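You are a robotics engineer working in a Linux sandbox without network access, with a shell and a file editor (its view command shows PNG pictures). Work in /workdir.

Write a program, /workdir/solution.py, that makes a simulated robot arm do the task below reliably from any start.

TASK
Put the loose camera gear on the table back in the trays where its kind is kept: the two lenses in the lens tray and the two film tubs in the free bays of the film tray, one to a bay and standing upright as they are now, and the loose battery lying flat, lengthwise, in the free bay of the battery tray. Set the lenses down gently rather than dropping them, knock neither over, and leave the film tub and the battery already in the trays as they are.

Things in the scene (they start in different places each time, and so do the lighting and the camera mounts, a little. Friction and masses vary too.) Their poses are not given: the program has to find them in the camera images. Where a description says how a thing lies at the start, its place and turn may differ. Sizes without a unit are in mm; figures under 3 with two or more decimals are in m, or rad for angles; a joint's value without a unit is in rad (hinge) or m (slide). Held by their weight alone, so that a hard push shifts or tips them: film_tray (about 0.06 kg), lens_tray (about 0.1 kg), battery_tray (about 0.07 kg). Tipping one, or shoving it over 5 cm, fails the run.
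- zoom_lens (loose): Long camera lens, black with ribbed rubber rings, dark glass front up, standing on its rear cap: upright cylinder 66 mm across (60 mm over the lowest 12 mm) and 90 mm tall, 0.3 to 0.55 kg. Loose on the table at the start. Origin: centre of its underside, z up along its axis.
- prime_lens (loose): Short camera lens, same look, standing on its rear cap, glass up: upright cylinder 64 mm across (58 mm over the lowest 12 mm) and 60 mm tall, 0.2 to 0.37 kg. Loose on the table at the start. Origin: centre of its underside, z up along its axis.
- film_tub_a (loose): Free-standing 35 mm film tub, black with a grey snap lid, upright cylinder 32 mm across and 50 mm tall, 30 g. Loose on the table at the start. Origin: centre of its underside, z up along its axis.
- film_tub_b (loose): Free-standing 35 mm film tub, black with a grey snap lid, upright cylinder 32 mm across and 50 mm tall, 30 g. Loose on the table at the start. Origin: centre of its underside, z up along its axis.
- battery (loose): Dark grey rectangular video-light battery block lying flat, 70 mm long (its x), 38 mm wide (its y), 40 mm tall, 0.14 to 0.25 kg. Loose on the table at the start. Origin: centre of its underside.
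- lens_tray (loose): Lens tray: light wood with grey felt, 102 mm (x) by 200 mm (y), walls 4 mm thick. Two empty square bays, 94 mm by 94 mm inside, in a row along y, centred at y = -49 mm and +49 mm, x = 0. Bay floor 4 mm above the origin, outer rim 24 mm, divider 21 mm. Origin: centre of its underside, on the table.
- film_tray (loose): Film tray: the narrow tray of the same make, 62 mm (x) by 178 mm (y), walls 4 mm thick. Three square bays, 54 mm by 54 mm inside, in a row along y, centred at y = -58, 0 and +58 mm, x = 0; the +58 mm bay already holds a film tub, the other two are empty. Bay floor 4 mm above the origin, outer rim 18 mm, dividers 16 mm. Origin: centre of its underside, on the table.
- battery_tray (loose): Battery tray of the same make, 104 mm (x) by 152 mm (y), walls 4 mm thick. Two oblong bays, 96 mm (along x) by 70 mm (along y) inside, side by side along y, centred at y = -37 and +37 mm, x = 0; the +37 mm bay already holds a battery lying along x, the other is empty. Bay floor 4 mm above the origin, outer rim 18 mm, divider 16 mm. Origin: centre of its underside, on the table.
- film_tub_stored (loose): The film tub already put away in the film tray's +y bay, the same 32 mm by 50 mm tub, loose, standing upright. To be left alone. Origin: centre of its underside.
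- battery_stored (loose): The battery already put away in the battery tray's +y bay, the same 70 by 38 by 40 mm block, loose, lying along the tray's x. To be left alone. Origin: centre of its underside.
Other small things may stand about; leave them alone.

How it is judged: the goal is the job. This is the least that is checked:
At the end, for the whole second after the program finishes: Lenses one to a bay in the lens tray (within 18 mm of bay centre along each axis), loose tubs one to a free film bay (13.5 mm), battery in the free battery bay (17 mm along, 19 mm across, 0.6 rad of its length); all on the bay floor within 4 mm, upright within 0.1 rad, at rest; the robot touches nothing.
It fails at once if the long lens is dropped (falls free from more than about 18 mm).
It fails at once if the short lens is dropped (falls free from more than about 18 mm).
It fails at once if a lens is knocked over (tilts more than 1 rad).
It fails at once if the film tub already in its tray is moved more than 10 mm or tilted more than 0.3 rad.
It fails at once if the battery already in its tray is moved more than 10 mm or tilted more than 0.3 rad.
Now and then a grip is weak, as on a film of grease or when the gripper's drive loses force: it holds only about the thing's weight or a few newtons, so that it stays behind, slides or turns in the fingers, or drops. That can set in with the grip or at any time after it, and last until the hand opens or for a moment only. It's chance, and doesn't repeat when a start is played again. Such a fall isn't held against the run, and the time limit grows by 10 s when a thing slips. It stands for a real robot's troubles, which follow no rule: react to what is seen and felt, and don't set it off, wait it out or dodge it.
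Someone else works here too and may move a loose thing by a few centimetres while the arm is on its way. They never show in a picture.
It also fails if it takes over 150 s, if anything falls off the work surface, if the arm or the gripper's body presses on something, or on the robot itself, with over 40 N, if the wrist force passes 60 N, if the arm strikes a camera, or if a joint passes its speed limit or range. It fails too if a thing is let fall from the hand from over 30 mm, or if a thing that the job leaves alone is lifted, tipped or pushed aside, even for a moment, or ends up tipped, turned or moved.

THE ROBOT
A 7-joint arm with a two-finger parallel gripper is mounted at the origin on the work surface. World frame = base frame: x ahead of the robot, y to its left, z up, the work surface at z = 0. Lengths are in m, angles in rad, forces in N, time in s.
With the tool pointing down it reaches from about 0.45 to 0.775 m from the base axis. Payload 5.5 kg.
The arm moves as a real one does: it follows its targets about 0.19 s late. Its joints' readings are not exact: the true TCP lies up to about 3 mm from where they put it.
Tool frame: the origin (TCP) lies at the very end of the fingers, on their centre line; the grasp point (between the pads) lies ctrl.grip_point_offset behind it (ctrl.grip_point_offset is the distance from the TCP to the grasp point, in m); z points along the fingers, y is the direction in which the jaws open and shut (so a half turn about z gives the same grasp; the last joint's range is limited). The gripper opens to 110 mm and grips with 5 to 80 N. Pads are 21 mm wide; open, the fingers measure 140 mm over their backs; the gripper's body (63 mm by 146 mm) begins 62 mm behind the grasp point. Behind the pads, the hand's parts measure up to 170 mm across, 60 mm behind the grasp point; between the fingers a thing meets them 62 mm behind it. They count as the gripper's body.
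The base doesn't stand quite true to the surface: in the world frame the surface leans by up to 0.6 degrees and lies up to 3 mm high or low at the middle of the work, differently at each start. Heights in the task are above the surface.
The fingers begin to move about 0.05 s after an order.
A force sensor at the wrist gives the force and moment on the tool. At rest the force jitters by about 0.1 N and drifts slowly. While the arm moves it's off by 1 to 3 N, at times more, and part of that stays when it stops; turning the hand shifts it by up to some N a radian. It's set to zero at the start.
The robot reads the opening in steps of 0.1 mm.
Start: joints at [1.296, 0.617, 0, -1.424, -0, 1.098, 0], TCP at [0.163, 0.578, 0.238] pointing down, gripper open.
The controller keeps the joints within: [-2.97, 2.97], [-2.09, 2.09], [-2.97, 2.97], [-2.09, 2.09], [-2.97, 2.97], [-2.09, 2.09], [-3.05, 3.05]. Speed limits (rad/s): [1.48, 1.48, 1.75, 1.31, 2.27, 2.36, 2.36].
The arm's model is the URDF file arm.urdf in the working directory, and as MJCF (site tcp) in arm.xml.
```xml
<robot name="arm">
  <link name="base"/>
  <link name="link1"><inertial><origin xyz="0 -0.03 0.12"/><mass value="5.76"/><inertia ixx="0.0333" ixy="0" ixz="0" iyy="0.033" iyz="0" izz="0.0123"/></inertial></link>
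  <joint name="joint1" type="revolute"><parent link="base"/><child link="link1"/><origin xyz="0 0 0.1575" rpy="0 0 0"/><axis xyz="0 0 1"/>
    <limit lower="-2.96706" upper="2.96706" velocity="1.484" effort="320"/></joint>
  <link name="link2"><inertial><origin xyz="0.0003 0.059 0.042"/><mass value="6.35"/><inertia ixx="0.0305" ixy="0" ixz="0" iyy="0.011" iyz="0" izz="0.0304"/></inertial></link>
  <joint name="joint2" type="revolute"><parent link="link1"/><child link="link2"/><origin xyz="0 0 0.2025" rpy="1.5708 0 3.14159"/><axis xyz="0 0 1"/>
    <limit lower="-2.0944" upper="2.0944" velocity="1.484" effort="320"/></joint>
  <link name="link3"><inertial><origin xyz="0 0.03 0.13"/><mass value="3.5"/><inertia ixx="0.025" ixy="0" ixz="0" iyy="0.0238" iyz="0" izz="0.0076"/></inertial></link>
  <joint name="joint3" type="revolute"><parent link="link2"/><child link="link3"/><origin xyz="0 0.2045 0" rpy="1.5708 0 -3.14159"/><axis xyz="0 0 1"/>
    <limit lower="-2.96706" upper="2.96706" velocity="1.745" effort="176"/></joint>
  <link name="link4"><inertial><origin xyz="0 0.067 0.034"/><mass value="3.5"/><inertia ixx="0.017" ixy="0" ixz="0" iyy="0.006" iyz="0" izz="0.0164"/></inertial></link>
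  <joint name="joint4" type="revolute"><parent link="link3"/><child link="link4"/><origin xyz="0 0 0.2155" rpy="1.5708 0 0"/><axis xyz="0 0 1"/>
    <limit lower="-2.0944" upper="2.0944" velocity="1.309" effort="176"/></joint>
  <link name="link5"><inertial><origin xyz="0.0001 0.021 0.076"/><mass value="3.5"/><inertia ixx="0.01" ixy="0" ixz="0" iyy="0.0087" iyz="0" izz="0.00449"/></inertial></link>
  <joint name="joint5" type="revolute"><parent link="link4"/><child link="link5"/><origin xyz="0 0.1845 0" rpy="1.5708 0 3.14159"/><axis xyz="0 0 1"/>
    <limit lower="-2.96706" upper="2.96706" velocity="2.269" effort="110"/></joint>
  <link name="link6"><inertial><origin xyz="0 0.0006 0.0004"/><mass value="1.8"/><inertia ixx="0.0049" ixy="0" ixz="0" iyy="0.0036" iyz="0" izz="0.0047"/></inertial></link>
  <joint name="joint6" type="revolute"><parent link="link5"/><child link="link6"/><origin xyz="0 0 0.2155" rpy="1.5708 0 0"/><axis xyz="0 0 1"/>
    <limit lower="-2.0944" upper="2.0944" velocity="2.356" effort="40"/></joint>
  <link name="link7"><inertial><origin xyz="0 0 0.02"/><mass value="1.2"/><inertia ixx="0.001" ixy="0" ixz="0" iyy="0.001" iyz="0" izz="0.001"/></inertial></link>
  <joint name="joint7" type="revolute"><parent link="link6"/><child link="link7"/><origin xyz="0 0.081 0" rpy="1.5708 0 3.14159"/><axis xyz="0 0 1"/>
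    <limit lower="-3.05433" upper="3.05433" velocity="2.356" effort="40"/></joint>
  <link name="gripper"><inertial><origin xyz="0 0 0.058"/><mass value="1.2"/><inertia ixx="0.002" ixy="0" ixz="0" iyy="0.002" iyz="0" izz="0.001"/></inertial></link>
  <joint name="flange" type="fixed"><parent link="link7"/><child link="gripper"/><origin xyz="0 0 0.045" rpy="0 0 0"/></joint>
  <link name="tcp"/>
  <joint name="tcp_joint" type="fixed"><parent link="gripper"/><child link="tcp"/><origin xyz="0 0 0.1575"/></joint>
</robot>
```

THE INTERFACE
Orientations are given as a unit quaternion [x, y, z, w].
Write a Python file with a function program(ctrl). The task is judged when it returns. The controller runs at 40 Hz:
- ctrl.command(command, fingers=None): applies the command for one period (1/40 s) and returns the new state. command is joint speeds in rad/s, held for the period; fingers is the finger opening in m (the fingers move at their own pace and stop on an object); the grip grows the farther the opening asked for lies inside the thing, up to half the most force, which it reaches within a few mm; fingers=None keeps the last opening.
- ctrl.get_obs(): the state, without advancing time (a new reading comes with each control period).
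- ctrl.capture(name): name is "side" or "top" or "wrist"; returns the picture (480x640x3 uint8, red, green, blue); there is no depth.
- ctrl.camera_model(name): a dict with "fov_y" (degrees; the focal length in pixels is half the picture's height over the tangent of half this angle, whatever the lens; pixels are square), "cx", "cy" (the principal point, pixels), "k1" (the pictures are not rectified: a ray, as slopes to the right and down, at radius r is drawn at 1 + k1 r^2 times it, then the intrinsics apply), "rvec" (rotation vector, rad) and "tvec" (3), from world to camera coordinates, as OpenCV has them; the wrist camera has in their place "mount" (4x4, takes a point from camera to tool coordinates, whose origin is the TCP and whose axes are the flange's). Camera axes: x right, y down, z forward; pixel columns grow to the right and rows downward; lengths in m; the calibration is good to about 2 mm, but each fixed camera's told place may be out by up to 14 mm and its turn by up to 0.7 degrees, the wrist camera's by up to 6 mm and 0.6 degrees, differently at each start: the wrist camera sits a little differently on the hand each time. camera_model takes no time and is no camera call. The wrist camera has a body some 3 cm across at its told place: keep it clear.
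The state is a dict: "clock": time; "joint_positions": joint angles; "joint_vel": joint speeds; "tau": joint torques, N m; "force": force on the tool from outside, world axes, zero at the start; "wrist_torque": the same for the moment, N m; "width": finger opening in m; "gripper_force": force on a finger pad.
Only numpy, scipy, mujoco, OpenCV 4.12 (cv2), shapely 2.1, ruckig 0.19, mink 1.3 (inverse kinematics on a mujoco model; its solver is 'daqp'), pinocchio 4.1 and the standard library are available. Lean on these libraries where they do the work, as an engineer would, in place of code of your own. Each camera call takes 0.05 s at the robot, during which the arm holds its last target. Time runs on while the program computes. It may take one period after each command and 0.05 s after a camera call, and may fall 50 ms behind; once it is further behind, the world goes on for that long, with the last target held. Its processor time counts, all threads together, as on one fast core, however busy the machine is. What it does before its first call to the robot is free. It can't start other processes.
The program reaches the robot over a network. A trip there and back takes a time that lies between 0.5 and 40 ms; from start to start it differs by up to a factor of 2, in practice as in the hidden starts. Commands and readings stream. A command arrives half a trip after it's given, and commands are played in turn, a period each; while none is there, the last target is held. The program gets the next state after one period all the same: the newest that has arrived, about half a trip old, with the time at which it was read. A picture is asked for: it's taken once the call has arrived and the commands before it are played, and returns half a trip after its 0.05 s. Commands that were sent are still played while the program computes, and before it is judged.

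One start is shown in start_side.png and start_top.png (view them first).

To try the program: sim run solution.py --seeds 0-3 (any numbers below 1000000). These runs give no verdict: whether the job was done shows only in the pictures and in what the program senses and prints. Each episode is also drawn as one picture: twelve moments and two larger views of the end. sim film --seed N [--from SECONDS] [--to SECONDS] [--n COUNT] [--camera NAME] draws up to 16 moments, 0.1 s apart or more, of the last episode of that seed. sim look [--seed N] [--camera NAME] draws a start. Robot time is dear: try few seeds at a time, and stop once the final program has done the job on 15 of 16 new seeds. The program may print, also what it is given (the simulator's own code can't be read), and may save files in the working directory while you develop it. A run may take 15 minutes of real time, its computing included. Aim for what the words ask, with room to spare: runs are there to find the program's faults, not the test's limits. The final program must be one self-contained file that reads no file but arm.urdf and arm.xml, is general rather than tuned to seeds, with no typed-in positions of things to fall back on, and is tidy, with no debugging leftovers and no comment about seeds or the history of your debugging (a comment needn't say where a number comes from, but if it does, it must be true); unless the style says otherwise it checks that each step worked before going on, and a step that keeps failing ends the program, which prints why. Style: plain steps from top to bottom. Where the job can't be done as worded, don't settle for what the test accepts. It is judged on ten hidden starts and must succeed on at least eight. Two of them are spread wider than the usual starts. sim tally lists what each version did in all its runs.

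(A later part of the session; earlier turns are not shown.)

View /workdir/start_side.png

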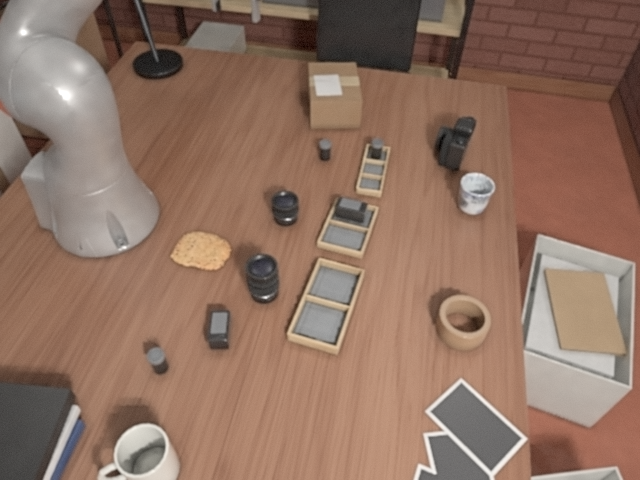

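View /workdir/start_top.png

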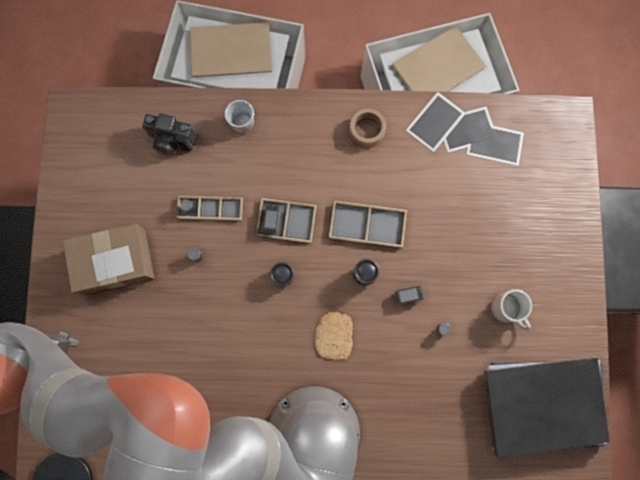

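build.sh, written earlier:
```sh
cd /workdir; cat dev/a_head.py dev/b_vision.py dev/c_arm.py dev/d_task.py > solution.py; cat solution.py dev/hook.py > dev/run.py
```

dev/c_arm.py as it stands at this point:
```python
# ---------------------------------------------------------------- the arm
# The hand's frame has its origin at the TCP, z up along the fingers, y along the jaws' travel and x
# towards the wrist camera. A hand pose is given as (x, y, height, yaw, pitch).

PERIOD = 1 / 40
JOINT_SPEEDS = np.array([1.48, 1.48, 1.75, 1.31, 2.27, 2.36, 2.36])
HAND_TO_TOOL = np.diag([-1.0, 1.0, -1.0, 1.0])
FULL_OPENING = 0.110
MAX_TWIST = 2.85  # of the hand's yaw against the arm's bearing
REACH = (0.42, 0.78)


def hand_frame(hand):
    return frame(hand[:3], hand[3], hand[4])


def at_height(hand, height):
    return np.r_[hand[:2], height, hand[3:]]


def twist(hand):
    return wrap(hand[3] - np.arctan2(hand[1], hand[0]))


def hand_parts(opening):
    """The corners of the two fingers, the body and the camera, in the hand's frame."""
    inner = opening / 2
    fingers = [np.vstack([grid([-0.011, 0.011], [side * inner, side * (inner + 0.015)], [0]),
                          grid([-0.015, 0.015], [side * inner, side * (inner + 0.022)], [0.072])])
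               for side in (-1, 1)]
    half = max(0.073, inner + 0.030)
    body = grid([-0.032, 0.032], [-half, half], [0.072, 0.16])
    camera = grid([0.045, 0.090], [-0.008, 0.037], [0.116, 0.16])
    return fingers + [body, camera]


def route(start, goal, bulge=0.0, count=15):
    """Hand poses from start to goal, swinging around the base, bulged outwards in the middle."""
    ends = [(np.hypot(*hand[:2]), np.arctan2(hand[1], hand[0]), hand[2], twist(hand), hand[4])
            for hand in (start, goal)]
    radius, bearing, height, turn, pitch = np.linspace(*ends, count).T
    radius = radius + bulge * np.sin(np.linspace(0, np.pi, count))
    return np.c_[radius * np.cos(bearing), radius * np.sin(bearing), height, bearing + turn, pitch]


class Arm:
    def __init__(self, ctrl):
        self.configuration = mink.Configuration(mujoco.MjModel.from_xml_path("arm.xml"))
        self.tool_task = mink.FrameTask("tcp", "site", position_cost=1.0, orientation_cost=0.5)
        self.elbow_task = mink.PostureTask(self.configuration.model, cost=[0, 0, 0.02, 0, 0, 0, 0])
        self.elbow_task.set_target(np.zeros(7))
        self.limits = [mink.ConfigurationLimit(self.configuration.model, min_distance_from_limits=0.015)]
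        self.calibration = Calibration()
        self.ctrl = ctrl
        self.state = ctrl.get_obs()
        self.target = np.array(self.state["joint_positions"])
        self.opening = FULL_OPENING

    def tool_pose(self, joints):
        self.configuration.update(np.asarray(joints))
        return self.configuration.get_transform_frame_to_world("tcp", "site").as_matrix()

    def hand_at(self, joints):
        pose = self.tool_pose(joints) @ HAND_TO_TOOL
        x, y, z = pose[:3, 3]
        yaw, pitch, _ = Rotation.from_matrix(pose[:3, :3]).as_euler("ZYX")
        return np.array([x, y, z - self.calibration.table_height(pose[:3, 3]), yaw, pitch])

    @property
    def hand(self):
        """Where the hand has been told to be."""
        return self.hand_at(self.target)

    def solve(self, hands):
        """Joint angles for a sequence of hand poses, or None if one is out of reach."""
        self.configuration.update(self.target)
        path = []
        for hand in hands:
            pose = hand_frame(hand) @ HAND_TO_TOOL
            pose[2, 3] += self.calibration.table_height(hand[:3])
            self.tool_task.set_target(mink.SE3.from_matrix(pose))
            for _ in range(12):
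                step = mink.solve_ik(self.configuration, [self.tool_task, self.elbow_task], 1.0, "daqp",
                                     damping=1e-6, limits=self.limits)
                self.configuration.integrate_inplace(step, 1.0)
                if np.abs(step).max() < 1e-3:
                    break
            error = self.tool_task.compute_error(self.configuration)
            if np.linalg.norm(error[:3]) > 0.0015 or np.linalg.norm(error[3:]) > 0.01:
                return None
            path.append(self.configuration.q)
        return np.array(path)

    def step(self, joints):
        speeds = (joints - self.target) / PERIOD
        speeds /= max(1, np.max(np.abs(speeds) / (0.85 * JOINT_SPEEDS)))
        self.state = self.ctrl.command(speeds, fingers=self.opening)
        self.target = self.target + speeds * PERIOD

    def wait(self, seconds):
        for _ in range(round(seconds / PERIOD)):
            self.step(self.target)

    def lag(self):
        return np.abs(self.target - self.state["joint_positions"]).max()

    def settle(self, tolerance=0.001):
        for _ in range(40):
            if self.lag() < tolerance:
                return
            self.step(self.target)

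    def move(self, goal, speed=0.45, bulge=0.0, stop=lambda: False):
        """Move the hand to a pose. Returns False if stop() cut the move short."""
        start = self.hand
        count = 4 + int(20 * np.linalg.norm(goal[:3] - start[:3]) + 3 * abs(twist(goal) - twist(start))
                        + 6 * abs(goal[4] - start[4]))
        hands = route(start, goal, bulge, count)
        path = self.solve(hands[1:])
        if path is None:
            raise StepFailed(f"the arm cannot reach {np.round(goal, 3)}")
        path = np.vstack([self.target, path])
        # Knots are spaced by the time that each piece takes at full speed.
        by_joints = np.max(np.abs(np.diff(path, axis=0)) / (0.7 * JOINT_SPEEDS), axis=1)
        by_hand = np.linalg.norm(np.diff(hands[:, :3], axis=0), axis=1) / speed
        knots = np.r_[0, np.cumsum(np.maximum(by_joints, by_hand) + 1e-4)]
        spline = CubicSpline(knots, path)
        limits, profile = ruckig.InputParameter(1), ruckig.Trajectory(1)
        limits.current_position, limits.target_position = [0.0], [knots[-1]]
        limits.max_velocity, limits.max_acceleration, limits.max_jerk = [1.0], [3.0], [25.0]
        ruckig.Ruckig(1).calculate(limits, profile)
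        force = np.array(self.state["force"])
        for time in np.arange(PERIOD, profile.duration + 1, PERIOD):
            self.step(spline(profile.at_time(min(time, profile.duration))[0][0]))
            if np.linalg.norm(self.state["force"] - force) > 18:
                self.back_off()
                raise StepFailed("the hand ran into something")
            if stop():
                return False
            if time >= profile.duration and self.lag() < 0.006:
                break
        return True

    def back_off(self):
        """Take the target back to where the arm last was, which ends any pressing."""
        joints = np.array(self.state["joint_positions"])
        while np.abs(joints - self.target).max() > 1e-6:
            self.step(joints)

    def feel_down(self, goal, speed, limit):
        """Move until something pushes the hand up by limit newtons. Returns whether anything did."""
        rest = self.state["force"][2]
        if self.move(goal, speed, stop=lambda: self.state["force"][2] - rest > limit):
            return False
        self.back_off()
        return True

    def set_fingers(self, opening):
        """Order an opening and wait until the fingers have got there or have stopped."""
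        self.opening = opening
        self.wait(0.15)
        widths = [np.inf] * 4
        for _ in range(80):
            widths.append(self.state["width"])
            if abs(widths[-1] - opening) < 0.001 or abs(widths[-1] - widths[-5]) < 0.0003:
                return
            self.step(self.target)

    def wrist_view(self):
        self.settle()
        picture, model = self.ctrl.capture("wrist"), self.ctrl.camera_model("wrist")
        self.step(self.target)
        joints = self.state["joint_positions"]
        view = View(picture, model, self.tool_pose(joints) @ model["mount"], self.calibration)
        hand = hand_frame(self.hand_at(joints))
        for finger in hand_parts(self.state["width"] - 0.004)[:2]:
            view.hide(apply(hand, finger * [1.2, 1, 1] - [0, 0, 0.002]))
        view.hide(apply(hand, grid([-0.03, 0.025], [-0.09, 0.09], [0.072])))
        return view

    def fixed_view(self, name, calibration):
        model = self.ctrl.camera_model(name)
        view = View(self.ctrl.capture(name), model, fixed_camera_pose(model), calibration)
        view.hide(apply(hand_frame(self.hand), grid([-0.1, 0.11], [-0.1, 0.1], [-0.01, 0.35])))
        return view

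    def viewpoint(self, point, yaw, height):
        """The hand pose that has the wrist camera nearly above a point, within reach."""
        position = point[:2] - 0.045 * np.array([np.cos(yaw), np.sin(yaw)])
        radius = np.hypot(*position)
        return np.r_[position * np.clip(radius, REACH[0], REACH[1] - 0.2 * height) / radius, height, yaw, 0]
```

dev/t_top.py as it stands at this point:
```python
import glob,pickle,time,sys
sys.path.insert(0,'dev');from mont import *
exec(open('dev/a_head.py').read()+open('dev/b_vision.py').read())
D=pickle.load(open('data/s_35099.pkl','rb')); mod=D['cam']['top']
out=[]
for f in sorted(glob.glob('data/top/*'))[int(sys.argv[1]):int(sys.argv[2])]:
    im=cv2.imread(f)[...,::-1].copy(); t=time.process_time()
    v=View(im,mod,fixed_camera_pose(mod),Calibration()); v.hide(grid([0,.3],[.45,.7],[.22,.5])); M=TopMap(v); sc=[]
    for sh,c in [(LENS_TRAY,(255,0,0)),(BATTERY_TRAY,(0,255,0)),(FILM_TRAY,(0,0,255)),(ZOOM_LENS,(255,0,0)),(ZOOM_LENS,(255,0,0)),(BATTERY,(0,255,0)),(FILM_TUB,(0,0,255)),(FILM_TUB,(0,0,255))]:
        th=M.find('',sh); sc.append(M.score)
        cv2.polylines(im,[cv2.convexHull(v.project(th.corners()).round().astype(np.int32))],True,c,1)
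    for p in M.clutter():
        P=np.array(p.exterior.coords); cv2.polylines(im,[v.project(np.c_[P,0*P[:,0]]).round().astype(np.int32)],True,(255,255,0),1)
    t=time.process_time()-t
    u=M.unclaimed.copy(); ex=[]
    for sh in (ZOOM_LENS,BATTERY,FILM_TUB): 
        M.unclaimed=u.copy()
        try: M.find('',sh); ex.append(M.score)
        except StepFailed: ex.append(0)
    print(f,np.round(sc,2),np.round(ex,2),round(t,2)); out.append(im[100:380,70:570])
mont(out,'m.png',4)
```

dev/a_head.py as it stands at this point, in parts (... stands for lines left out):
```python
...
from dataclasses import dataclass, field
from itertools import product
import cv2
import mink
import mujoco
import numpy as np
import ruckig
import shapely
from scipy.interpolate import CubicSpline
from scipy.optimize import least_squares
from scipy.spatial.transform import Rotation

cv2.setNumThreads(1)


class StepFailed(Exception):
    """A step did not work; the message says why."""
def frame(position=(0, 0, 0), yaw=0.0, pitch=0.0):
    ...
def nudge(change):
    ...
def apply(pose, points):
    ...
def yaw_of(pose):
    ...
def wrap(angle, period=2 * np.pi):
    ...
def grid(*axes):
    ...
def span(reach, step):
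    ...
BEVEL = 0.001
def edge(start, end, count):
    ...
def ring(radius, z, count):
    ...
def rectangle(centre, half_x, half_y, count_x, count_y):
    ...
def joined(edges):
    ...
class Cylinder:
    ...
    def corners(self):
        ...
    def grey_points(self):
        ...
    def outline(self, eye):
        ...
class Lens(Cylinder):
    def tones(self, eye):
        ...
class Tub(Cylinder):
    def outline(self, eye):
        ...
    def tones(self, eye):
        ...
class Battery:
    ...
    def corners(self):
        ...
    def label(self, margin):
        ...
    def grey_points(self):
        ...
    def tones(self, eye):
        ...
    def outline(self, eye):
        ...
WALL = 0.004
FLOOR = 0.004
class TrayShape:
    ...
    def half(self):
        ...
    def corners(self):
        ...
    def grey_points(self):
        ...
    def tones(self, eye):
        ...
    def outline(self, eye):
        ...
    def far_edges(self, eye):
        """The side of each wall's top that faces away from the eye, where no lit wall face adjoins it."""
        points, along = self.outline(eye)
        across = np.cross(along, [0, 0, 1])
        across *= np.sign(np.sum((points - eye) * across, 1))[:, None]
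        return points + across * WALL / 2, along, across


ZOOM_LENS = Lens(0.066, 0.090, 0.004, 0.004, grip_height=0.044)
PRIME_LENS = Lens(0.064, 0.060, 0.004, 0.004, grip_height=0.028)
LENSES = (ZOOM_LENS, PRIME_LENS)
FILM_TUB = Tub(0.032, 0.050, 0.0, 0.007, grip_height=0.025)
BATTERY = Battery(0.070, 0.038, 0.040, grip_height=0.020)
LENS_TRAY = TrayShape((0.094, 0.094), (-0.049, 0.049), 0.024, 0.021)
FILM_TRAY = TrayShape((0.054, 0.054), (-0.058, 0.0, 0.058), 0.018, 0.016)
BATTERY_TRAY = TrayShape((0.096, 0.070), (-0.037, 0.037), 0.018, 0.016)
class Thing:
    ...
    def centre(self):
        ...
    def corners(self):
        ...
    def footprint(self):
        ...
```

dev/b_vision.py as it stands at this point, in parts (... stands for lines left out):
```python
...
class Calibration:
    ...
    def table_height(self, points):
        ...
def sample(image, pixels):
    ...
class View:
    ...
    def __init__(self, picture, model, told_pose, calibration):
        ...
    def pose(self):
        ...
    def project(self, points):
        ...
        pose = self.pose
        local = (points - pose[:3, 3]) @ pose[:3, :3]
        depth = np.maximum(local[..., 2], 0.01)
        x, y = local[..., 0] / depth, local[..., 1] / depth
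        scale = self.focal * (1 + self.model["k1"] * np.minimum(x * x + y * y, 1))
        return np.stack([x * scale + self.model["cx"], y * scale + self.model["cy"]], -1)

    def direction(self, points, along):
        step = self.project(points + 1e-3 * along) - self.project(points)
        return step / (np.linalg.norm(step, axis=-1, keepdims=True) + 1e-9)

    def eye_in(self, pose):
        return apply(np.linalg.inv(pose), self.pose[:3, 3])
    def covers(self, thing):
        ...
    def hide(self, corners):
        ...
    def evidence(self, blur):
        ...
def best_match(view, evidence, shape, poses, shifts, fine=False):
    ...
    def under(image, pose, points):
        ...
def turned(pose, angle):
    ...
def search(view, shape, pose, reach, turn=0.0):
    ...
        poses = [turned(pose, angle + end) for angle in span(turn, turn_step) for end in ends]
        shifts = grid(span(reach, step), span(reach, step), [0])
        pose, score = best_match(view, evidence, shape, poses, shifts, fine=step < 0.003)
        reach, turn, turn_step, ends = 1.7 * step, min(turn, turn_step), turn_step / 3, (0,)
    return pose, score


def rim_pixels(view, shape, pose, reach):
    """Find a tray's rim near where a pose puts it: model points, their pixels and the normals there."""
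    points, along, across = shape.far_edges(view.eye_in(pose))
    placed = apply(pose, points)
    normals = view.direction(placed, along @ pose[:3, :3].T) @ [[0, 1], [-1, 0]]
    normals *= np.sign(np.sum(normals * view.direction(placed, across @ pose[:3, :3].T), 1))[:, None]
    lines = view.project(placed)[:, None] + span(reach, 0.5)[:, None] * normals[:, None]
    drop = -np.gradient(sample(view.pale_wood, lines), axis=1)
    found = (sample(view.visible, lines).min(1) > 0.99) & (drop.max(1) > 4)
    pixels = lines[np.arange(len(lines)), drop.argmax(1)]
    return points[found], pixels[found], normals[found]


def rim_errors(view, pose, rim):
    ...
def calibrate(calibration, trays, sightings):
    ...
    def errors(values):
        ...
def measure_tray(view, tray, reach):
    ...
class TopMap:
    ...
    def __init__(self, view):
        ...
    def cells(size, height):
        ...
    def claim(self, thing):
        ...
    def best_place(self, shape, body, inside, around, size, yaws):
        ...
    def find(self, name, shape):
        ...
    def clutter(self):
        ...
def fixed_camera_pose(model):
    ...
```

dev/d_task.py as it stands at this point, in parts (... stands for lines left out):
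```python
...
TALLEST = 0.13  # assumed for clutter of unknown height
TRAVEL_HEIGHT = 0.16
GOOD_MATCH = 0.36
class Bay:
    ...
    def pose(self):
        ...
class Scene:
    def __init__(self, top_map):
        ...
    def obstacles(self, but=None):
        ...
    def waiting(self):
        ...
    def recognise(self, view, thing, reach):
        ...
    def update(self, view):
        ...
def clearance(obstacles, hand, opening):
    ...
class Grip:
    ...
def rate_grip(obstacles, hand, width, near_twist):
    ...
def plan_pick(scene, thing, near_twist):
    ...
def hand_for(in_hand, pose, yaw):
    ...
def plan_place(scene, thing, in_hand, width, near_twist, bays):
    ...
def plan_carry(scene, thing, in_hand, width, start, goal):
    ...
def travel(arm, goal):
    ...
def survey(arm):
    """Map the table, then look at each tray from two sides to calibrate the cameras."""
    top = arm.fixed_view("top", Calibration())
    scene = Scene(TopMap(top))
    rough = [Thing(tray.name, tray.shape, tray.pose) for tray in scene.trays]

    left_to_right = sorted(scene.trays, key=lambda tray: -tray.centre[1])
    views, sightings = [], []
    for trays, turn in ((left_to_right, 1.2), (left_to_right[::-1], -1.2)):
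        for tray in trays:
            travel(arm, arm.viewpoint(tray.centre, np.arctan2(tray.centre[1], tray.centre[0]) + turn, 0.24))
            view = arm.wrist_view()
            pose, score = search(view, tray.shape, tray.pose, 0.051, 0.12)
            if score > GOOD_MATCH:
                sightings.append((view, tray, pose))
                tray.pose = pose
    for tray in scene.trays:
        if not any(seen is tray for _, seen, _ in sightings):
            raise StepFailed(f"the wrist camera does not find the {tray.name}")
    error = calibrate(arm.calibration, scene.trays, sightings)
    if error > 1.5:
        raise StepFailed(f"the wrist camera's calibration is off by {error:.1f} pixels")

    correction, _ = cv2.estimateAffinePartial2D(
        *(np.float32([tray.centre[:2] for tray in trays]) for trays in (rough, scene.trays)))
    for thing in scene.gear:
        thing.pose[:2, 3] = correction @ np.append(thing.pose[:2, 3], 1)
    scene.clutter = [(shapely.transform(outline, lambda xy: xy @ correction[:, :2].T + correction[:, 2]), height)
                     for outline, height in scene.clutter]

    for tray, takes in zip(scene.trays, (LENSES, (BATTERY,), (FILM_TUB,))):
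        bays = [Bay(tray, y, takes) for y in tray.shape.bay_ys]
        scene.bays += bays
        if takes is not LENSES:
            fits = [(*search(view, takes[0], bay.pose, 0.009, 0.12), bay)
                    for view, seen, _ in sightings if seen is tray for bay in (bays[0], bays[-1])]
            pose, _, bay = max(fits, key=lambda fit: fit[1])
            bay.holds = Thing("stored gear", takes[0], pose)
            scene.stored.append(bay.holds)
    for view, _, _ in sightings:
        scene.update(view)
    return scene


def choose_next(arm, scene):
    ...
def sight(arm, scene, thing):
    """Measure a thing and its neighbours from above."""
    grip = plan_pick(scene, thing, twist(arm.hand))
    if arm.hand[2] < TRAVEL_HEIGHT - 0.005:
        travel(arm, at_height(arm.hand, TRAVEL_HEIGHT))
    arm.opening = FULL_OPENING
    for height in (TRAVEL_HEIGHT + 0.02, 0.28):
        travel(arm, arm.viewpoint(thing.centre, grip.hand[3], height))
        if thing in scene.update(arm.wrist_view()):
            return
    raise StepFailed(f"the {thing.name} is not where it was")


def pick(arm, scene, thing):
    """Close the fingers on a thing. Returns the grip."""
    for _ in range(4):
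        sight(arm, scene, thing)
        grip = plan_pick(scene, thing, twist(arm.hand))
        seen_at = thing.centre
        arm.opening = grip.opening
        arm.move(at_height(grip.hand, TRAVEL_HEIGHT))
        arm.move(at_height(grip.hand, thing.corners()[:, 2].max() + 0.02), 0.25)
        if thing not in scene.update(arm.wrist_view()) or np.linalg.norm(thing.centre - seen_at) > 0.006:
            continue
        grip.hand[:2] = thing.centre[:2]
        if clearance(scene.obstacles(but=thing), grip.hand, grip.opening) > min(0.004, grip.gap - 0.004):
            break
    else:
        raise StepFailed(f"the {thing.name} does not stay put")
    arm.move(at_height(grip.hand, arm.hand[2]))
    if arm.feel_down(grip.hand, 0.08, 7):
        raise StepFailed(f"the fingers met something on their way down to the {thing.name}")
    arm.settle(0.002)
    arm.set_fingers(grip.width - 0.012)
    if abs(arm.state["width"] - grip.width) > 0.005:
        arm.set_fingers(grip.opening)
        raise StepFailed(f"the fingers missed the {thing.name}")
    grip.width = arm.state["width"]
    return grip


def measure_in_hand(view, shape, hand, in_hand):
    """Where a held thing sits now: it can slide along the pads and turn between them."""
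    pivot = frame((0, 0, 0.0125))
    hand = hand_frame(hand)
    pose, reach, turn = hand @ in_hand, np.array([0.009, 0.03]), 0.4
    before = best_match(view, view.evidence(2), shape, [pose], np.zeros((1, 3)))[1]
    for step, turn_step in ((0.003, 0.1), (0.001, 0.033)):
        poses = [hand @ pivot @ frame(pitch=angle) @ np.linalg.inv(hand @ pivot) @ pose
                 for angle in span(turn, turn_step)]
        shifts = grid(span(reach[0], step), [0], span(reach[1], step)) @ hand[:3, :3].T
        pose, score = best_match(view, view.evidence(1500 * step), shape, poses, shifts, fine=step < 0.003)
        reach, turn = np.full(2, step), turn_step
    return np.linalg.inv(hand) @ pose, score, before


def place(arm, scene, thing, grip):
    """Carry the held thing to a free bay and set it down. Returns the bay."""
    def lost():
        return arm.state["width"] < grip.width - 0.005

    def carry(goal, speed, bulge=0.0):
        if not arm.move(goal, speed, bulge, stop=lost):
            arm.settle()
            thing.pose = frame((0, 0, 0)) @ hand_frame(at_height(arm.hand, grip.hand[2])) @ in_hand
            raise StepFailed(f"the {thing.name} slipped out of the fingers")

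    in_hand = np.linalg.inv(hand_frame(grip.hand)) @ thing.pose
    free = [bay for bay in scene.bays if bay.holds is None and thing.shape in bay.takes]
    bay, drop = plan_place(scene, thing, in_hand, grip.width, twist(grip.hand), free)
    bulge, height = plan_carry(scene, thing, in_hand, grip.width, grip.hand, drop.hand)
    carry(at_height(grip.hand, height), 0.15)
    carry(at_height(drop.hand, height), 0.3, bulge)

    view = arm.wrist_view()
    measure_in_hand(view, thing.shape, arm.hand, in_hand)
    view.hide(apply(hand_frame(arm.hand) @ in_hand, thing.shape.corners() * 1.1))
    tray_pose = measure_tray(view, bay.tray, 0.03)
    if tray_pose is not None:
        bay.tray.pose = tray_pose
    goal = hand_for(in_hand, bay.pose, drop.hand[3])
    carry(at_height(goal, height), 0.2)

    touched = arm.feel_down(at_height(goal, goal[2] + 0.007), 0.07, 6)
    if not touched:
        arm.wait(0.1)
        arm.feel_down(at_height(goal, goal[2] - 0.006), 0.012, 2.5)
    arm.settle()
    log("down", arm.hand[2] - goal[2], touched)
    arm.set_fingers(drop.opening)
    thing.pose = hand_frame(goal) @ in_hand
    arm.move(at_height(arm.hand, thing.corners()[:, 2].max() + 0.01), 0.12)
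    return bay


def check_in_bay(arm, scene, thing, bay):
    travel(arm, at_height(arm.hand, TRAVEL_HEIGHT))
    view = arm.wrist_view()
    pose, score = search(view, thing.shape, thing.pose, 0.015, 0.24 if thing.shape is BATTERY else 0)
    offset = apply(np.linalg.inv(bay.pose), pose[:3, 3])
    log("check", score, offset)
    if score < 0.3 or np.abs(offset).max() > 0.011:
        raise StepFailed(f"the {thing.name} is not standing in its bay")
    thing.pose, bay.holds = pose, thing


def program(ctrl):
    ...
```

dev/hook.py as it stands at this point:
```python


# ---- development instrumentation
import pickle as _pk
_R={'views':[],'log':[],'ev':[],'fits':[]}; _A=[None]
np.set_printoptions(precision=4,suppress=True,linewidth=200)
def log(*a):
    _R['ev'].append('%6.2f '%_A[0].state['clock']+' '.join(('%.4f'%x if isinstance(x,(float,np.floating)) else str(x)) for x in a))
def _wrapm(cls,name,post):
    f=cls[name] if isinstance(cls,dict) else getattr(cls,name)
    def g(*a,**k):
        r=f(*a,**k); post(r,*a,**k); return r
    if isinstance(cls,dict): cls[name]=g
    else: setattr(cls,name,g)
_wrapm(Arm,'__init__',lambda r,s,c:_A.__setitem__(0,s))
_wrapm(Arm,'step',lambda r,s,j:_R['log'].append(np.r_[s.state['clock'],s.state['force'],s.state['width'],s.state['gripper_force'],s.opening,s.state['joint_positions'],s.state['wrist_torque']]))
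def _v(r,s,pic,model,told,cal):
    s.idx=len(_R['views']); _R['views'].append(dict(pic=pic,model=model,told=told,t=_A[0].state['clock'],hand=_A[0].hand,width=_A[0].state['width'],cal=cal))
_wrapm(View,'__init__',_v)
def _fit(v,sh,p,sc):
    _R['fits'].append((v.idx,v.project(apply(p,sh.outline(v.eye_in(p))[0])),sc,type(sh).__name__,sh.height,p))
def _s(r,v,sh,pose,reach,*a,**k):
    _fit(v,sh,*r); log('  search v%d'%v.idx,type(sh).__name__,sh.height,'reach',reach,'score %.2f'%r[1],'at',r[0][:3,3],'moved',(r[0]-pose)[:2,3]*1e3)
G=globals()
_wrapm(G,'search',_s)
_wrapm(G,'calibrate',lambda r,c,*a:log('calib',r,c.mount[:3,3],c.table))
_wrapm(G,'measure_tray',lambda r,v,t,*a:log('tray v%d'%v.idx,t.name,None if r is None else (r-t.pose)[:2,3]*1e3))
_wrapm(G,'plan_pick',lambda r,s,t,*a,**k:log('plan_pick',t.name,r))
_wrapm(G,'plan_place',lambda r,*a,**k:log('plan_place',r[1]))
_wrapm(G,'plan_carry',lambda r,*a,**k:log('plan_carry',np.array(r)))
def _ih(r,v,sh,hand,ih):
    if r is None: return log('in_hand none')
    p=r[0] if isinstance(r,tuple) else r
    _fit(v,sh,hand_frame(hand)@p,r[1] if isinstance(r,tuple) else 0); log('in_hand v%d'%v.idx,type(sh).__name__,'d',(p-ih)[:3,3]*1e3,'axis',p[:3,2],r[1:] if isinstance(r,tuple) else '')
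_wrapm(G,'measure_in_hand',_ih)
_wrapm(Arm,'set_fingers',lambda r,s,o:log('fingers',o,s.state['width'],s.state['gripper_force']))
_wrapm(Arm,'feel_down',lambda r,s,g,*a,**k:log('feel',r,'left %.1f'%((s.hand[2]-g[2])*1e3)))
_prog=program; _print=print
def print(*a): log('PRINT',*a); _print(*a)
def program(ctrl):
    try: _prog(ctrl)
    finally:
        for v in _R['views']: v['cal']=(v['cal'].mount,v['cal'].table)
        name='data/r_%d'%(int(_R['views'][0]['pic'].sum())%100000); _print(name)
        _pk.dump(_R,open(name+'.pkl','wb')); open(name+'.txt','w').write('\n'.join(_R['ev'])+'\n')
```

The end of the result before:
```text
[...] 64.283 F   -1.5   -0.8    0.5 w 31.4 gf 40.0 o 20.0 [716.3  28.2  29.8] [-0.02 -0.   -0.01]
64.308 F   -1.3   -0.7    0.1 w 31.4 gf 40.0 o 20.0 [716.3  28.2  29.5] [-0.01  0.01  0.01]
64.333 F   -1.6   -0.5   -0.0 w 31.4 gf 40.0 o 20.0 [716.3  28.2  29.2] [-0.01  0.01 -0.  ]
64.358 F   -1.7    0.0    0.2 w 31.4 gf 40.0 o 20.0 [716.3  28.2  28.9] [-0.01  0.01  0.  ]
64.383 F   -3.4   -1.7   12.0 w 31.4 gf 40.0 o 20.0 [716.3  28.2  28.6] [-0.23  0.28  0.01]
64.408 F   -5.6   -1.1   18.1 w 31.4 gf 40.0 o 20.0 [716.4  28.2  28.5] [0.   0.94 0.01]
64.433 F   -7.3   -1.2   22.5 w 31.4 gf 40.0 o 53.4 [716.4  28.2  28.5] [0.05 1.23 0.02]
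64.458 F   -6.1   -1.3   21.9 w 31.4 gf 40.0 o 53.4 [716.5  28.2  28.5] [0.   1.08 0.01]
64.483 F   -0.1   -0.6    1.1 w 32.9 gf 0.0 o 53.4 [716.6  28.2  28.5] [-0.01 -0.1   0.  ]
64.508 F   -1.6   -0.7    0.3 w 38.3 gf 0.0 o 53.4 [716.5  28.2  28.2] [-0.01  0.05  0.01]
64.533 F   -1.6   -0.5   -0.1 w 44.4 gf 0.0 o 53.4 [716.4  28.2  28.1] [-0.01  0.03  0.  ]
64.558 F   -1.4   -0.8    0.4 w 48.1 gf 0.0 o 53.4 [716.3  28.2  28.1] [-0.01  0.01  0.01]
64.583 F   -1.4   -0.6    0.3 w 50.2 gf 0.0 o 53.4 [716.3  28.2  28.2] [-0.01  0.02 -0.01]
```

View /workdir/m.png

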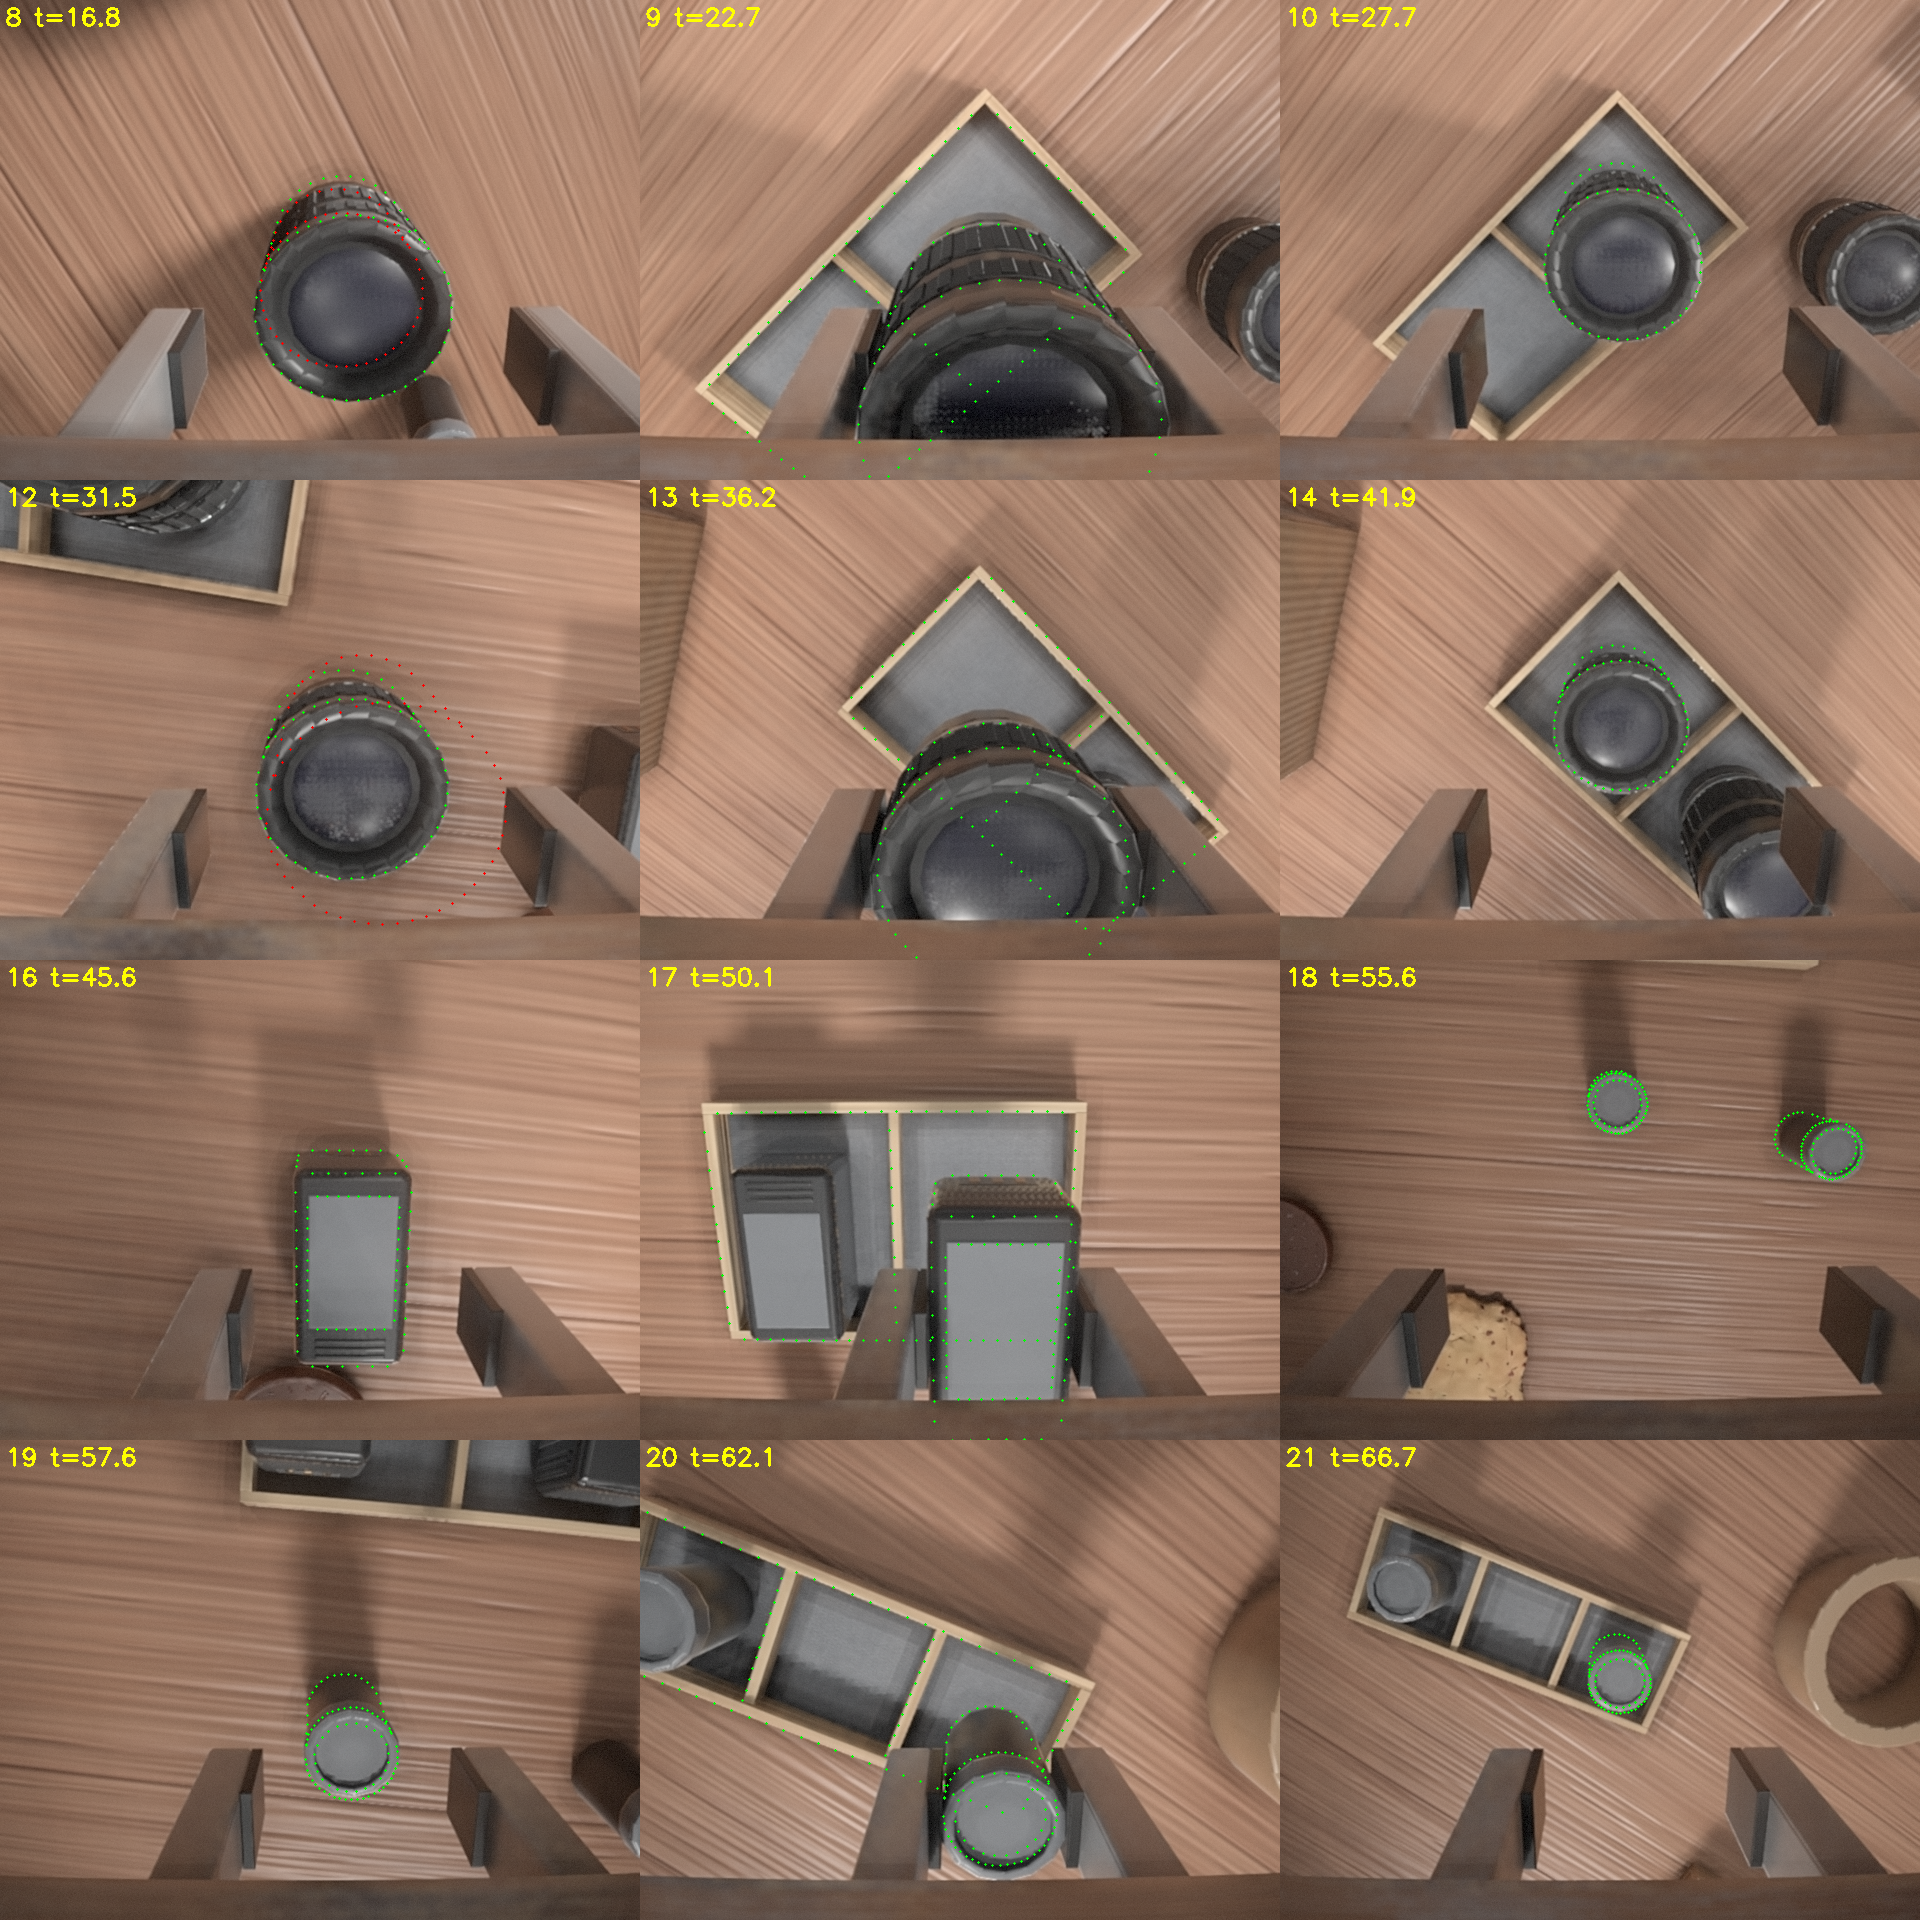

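```bash
cd /workdir; python - <<'E'
s=open('dev/c_arm.py').read()
s=s.replace('''            if np.linalg.norm(self.state["force"] - force) > 18:
                self.back_off()
                raise StepFailed("the hand ran into something")
            if stop():
                return False
''','''            if stop():
                return False
            if np.linalg.norm(self.state["force"] - force) > 18:
                self.back_off()
                raise StepFailed("the hand ran into something")
''')
s=s.replace('''            self.step(joints)

    def feel''','''            self.step(joints)
        self.wait(0.2)

    def feel''')
a=s.index('    def viewpoint'); s=s[:a]
s=s.replace('''def hand_parts''','''def viewpoint(point, yaw, height):
    """The hand pose above a point, or as near to it as the arm reaches."""
    radius = np.hypot(*point[:2])
    return np.r_[point[:2] * np.clip(radius, REACH[0], REACH[1] + 0.02 - 0.2 * height) / radius, height, yaw, 0]


def hand_parts''')
open('dev/c_arm.py','w').write(s+'\n')

s=open('dev/a_head.py').read()
s=s.replace('from scipy.spatial.transform','from scipy.spatial import ConvexHull\nfrom scipy.spatial.transform')
s=s.replace('0.090, 0.004, 0.004','0.090, 0.007, 0.003').replace('0.060, 0.004, 0.004','0.060, 0.007, 0.003')
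open('dev/a_head.py','w').write(s)

s=open('dev/b_vision.py').read()
s=s.replace('''def rim_pixels''','''class Imprint:
    """The edges that one picture shows on a held thing, laid onto its shape, to follow it in the fingers."""

    def __init__(self, view, shape, pose):
        self.grey_points, self.tones = shape.grey_points, shape.tones
        cosine, sine, energy = cv2.split(cv2.GaussianBlur(view.tensor, (0, 0), 1))
        ridge = (energy > 12) & (energy >= cv2.blur(energy, (5, 5))) & (np.hypot(cosine, sine) > 0.8 * energy)
        rows, columns = np.nonzero(ridge & (view.visible > 0))
        angles = np.arctan2(sine[rows, columns], cosine[rows, columns]) / 2
        pixels = np.c_[columns, rows]
        starts, ends = (self.on_surface(view, shape, pose, pixels + step * np.c_[np.cos(angles), np.sin(angles)])
                        for step in (0, 1))
        hits = np.flatnonzero(np.isfinite(starts[:, 0] + ends[:, 0]))
        hits = hits[::len(hits) // 250 + 1]
        along = ends[hits] - starts[hits]
        self.edges = joined([shape.outline(view.eye_in(pose)),
                             (starts[hits], along / np.linalg.norm(along, axis=1, keepdims=True))])

    @staticmethod
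    def on_surface(view, shape, pose, pixels):
        """Where the pixels' rays enter the shape; NaN for rays that miss it."""
        eye, faces = view.eye_in(pose), ConvexHull(shape.corners()).equations
        rays = view.rays(pixels) @ pose[:3, :3]
        slopes = rays @ faces[:, :3].T
        depths = -(faces[:, :3] @ eye + faces[:, 3] + 0.5 * BEVEL) / slopes
        enter, leave = np.where(slopes < 0, depths, 0).max(1), np.where(slopes > 0, depths, 9).min(1)
        return eye + rays * np.where(enter < leave, enter, np.nan)[:, None]

    def outline(self, eye):
        return self.edges


def rim_pixels''')
s=s.replace('''    def direction(self''','''    def rays(self, pixels):
        drawn = (pixels - [self.model["cx"], self.model["cy"]]) / self.focal
        slopes = cv2.undistortPoints(drawn[:, None], np.eye(3), np.array([self.model["k1"], 0, 0, 0]))[:, 0]
        return np.c_[slopes, np.ones(len(slopes))] @ self.pose[:3, :3].T

    def direction(self''')
open('dev/b_vision.py','w').write(s)

s=open('dev/d_task.py').read()
s=s.replace('arm.viewpoint(tray.centre, np.arctan2(tray.centre[1], tray.centre[0]) + turn, 0.24)','viewpoint(tray.centre, np.arctan2(tray.centre[1], tray.centre[0]) + turn, 0.24)').replace('arm.viewpoint','viewpoint')
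s=s.replace("(TRAVEL_HEIGHT + 0.02, 0.28)","(TRAVEL_HEIGHT + 0.01, 0.28)")
s=s.replace('''        arm.move(at_height(grip.hand, TRAVEL_HEIGHT))
''','''        if np.linalg.norm(arm.hand[:2] - grip.hand[:2]) > 0.008 or abs(twist(arm.hand) - twist(grip.hand)) > 0.2:
            arm.move(at_height(grip.hand, TRAVEL_HEIGHT))
''')
s=s.replace('''    arm.move(at_height(grip.hand, arm.hand[2]))
''','''    if np.linalg.norm(arm.hand[:2] - grip.hand[:2]) > 0.002:
        arm.move(at_height(grip.hand, arm.hand[2]))
''')
s=s.replace('''    free = [bay''','''    imprint = Imprint(arm.wrist_view(), thing.shape, thing.pose)
    free = [bay''').replace('measure_in_hand(view, thing.shape,','measure_in_hand(view, imprint,')
s=s.replace("view.evidence(2), shape","view.evidence(1.5), shape")
s=s.replace('''goal[2] + 0.007), 0.07, 6)''','''goal[2] + 0.005), 0.06, 6)''').replace('''        arm.wait(0.1)
        arm.feel_down(at_height(goal, goal[2] - 0.006), 0.012, 2.5)''','''        arm.feel_down(at_height(goal, goal[2] - 0.005), 0.007, 2.5)''')
s=s.replace('''    arm.move(at_height(arm.hand, thing.corners()[:, 2].max() + 0.01), 0.12)
''','''    arm.move(at_height(arm.hand, TRAVEL_HEIGHT), 0.25)
''').replace('''    travel(arm, at_height(arm.hand, TRAVEL_HEIGHT))
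    view = arm.wrist_view()
''','''    view = arm.wrist_view()
''')
s=s.replace('''            thing.pose = frame((0, 0, 0)) @''','''            log("LOST")
            thing.pose = frame((0, 0, 0)) @''')
open('dev/d_task.py','w').write(s)
s=open('dev/hook.py').read()
s=s.replace("sc,type(sh).__name__,sh.height,p","sc,type(sh).__name__,0,p").replace("log('plan_pick',t.name,r)","log('plan_pick',t.name,r.hand,r.opening,r.gap)").replace("log('plan_place',r[1])","log('plan_place',r[1].hand,r[1].opening,r[1].gap)")
open('dev/hook.py','w').write(s)
E
sh dev/build.sh; sim run dev/run.py --seeds 2-5; for f in $(ls -tr data/r_*.txt|tail -4); do echo $f; grep -E 'in_hand|down|check|LOST|tray v' $f; done
```

```text
seed 2: ran (72.77 s, 2.57 s of it while the program computed)
  peaks (forces smoothed over 0.04 s; joint_speed as a share of its limit): {'wrist_N': 15.97, 'joint_speed': 0.7}; upsets: ['zoom_lens was moved 19 mm at 13.4 s']
  printed:
    24 s: the first lens is in the lens tray
    35 s: the second lens is in the lens tray
    46 s: the second film tub is in the film tray
    58 s: the battery is in the battery tray
    71 s: the first film tub is in the film tray
    data/r_66576
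seed 3: ran (78.99 s, 2.74 s of it while the program computed)
  peaks (forces smoothed over 0.04 s; joint_speed as a share of its limit): {'wrist_N': 14.21, 'joint_speed': 0.7}; upsets: ['zoom_lens was moved 25 mm at 5.9 s']
  printed:
    26 s: the first lens is in the lens tray
    42 s: the second lens is in the lens tray
    55 s: the battery is in the battery tray
    67 s: the first film tub is in the film tray
    78 s: the second film tub is in the film tray
    data/r_76067
seed 4: ran (88.69 s, 4.12 s of it while the program computed)
  peaks (forces smoothed over 0.04 s; joint_speed as a share of its limit): {'wrist_N': 9.52, 'joint_speed': 0.7}
  printed:
    24 s: the first lens is in the lens tray
    38 s: the second lens is in the lens tray
    50 s: the second film tub does not stay put; trying again
    63 s: the second film tub does not stay put; trying again
    75 s: the second film tub does not stay put; trying again
    Giving up: the second film tub does not stay put
    data/r_35943
seed 5: ran (75.51 s, 2.98 s of it while the program computed)
  peaks (forces smoothed over 0.04 s; joint_speed as a share of its limit): {'wrist_N': 14.94, 'joint_speed': 0.7}
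  printed:
    25 s: the first lens is in the lens tray
    40 s: the second lens is in the lens tray
    51 s: the battery is in the battery tray
    63 s: the first film tub is in the film tray
    74 s: the second film tub is in the film tray
    data/r_74546
seed 2 drawn, picture: /workdir/pics/film_9_2.png
seed 3 drawn, picture: /workdir/pics/film_9_3.png
seed 4 drawn, picture: /workdir/pics/film_9_4.png
seed 5 drawn, picture: /workdir/pics/film_9_5.png
4 run
data/r_66576.txt
 19.91 in_hand v10 Imprint d [-14.2439  -0.     -19.165 ] axis [ 0.2629 -0.      0.9648] (np.float64(0.46789919353887865), np.float64(0.4910378796003345))
 19.91 tray v10 lens tray [-0.3449 -0.0916]
 22.57 down 0.0002 False
 24.12 check 0.5666 [-0.0002  0.0008  0.    ]
 31.08 in_hand v15 Imprint d [ 0.3665 -0.      2.9706] axis [ 0.001 -0.     1.   ] (np.float64(0.4810456914959857), np.float64(0.4292951930625561))
 31.08 tray v15 lens tray [ 0.0702 -0.4534]
 33.73 down 0.0003 False
 35.33 check 0.3975 [-0.0002  0.001  -0.    ]
 42.55 in_hand v20 Imprint d [-2.  0. -4.] axis [ 0. -0.  1.] (np.float64(0.5501996619999847), np.float64(0.5625205055233183))
 42.55 tray v20 film tray [-0.0733 -0.2801]
 44.71 down 0.0032 False
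 46.33 check 0.4913 [0.0005 0.0005 0.    ]
 53.92 in_hand v25 Imprint d [-10.6044   0.       8.4516] axis [0.2955 0.     0.9553] (np.float64(0.6352878005669313), np.float64(0.6342202292776429))
 53.92 tray v25 battery tray [ 0.1226 -0.3931]
 56.48 down 0.0002 False
 58.14 check 0.7877 [0.0003 0.0005 0.    ]
 66.58 in_hand v30 Imprint d [-21.232    0.       1.4073] axis [0.4493 0.     0.8934] (np.float64(0.44303933928462547), np.float64(0.38221572580946417))
 66.58 tray v30 film tray [-0.2261 -0.1515]
 69.83 down -0.0004 False
 71.46 check 0.5997 [ 0.0007 -0.0003  0.    ]
data/r_74546.txt
 20.46 in_hand v10 Imprint d [-30.4094  -0.      16.3096] axis [0.3579 0.     0.9338] (np.float64(0.5073662705195205), np.float64(0.47362408288407076))
 20.46 tray v10 lens tray [-1.0472 -0.8074]
 23.17 down 0.0005 False
 24.73 check 0.5017 [ 0.0002  0.0017 -0.    ]
 34.40 in_hand v15 Imprint d [-4.5119  0.     -6.0048] axis [0.0669 0.     0.9978] (np.float64(0.5698996576919695), np.float64(0.4523238952353241))
 34.40 tray v15 lens tray [ 0.8625 -0.4004]
 38.23 down 0.0006 False
 39.84 check 0.4584 [-0.0024  0.0015  0.    ]
 47.28 in_hand v20 Imprint d [-0.  0.  3.] axis [ 0. -0.  1.] (np.float64(0.6728286283494905), np.float64(0.6102910472611441))
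 47.28 tray v20 battery tray [ 0.5536 -0.8429]
 49.82 down 0.0007 False
 51.48 check 0.7463 [-0.0014 -0.0002 -0.    ]
 58.59 in_hand v25 Imprint d [-2. -0. -4.] axis [0. 0. 1.] (np.float64(0.44902295291610583), np.float64(0.4319339534110161))
 58.59 tray v25 film tray [ 1.1784 -0.3329]
 61.18 down 0.0006 False
 62.82 check 0.6201 [-0.0009 -0.0011  0.    ]
 69.79 in_hand v30 Imprint d [ 0. -0. -2.] axis [-0.  0.  1.] (np.float64(0.5620001318019392), np.float64(0.4980133529612461))
 69.79 tray v30 film tray [-0.8205  0.7946]
 72.57 down 0.0006 False
 74.20 check 0.6365 [-0.0003 -0.0006  0.    ]
data/r_76067.txt
 21.62 in_hand v10 Imprint d [-33.0094   0.      24.4998] axis [0.4196 0.     0.9077] (np.float64(0.3664123537841393), np.float64(0.38448282277303697))
 21.62 tray v10 lens tray [-0.5835 -1.4404]
 24.80 down 0.0005 False
 26.36 check 0.5246 [-0.0015  0.0004  0.    ]
 36.42 in_hand v15 Imprint d [-20.7714  -0.      16.197 ] axis [0.3894 0.     0.9211] (np.float64(0.375884977384904), np.float64(0.2781939577341569))
 36.42 tray v15 lens tray [0.5142 0.3822]
 40.21 down 0.0006 False
 41.82 check 0.4762 [-0.0012  0.0012  0.    ]
 50.72 in_hand v20 Imprint d [-0.0723 -0.      3.0177] axis [ 0.033  -0.      0.9995] (np.float64(0.5876472208199609), np.float64(0.5872027606140297))
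 50.72 tray v20 battery tray [-2.2561  0.1392]
 53.81 down 0.0012 False
 55.45 check 0.8093 [ 0.001 -0.001  0.   ]
 62.32 in_hand v25 Imprint d [-22.4299   0.      -2.5862] axis [ 0.4493 -0.      0.8934] (np.float64(0.40012533017560503), np.float64(0.3184490212981209))
 62.32 tray v25 film tray [-2.2267 -0.3163]
 64.99 down 0.0004 False
 66.63 check 0.5437 [0.0014 0.0003 0.    ]
 73.30 in_hand v30 Imprint d [-16.0645   0.      12.7745] axis [ 0.4493 -0.      0.8934] (np.float64(0.3647389883216495), np.float64(0.33672749734444396))
 73.30 tray v30 film tray [ 0.5039 -0.8312]
 76.04 down 0.0006 False
 77.68 check 0.5722 [0.0004 0.001  0.    ]
data/r_35943.txt
 19.77 in_hand v10 Imprint d [-0.7724  0.      4.0103] axis [0.034  0.     0.9994] (np.float64(0.4555765117728186), np.float64(0.4942347482342675))
 19.77 tray v10 lens tray [ 0.2907 -1.3872]
 22.62 down -0.0006 False
 24.24 check 0.5015 [-0.0015  0.0054 -0.    ]
 33.16 in_hand v15 Imprint d [-18.5762  -0.      28.1881] axis [ 0.3269 -0.      0.9451] (np.float64(0.1715461141729659), np.float64(0.3831136082878785))
 33.16 tray v15 lens tray [-0.7088  0.172 ]
 36.34 down -0.0012 False
 37.91 check 0.4062 [ 0.0007 -0.0009  0.    ]
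```

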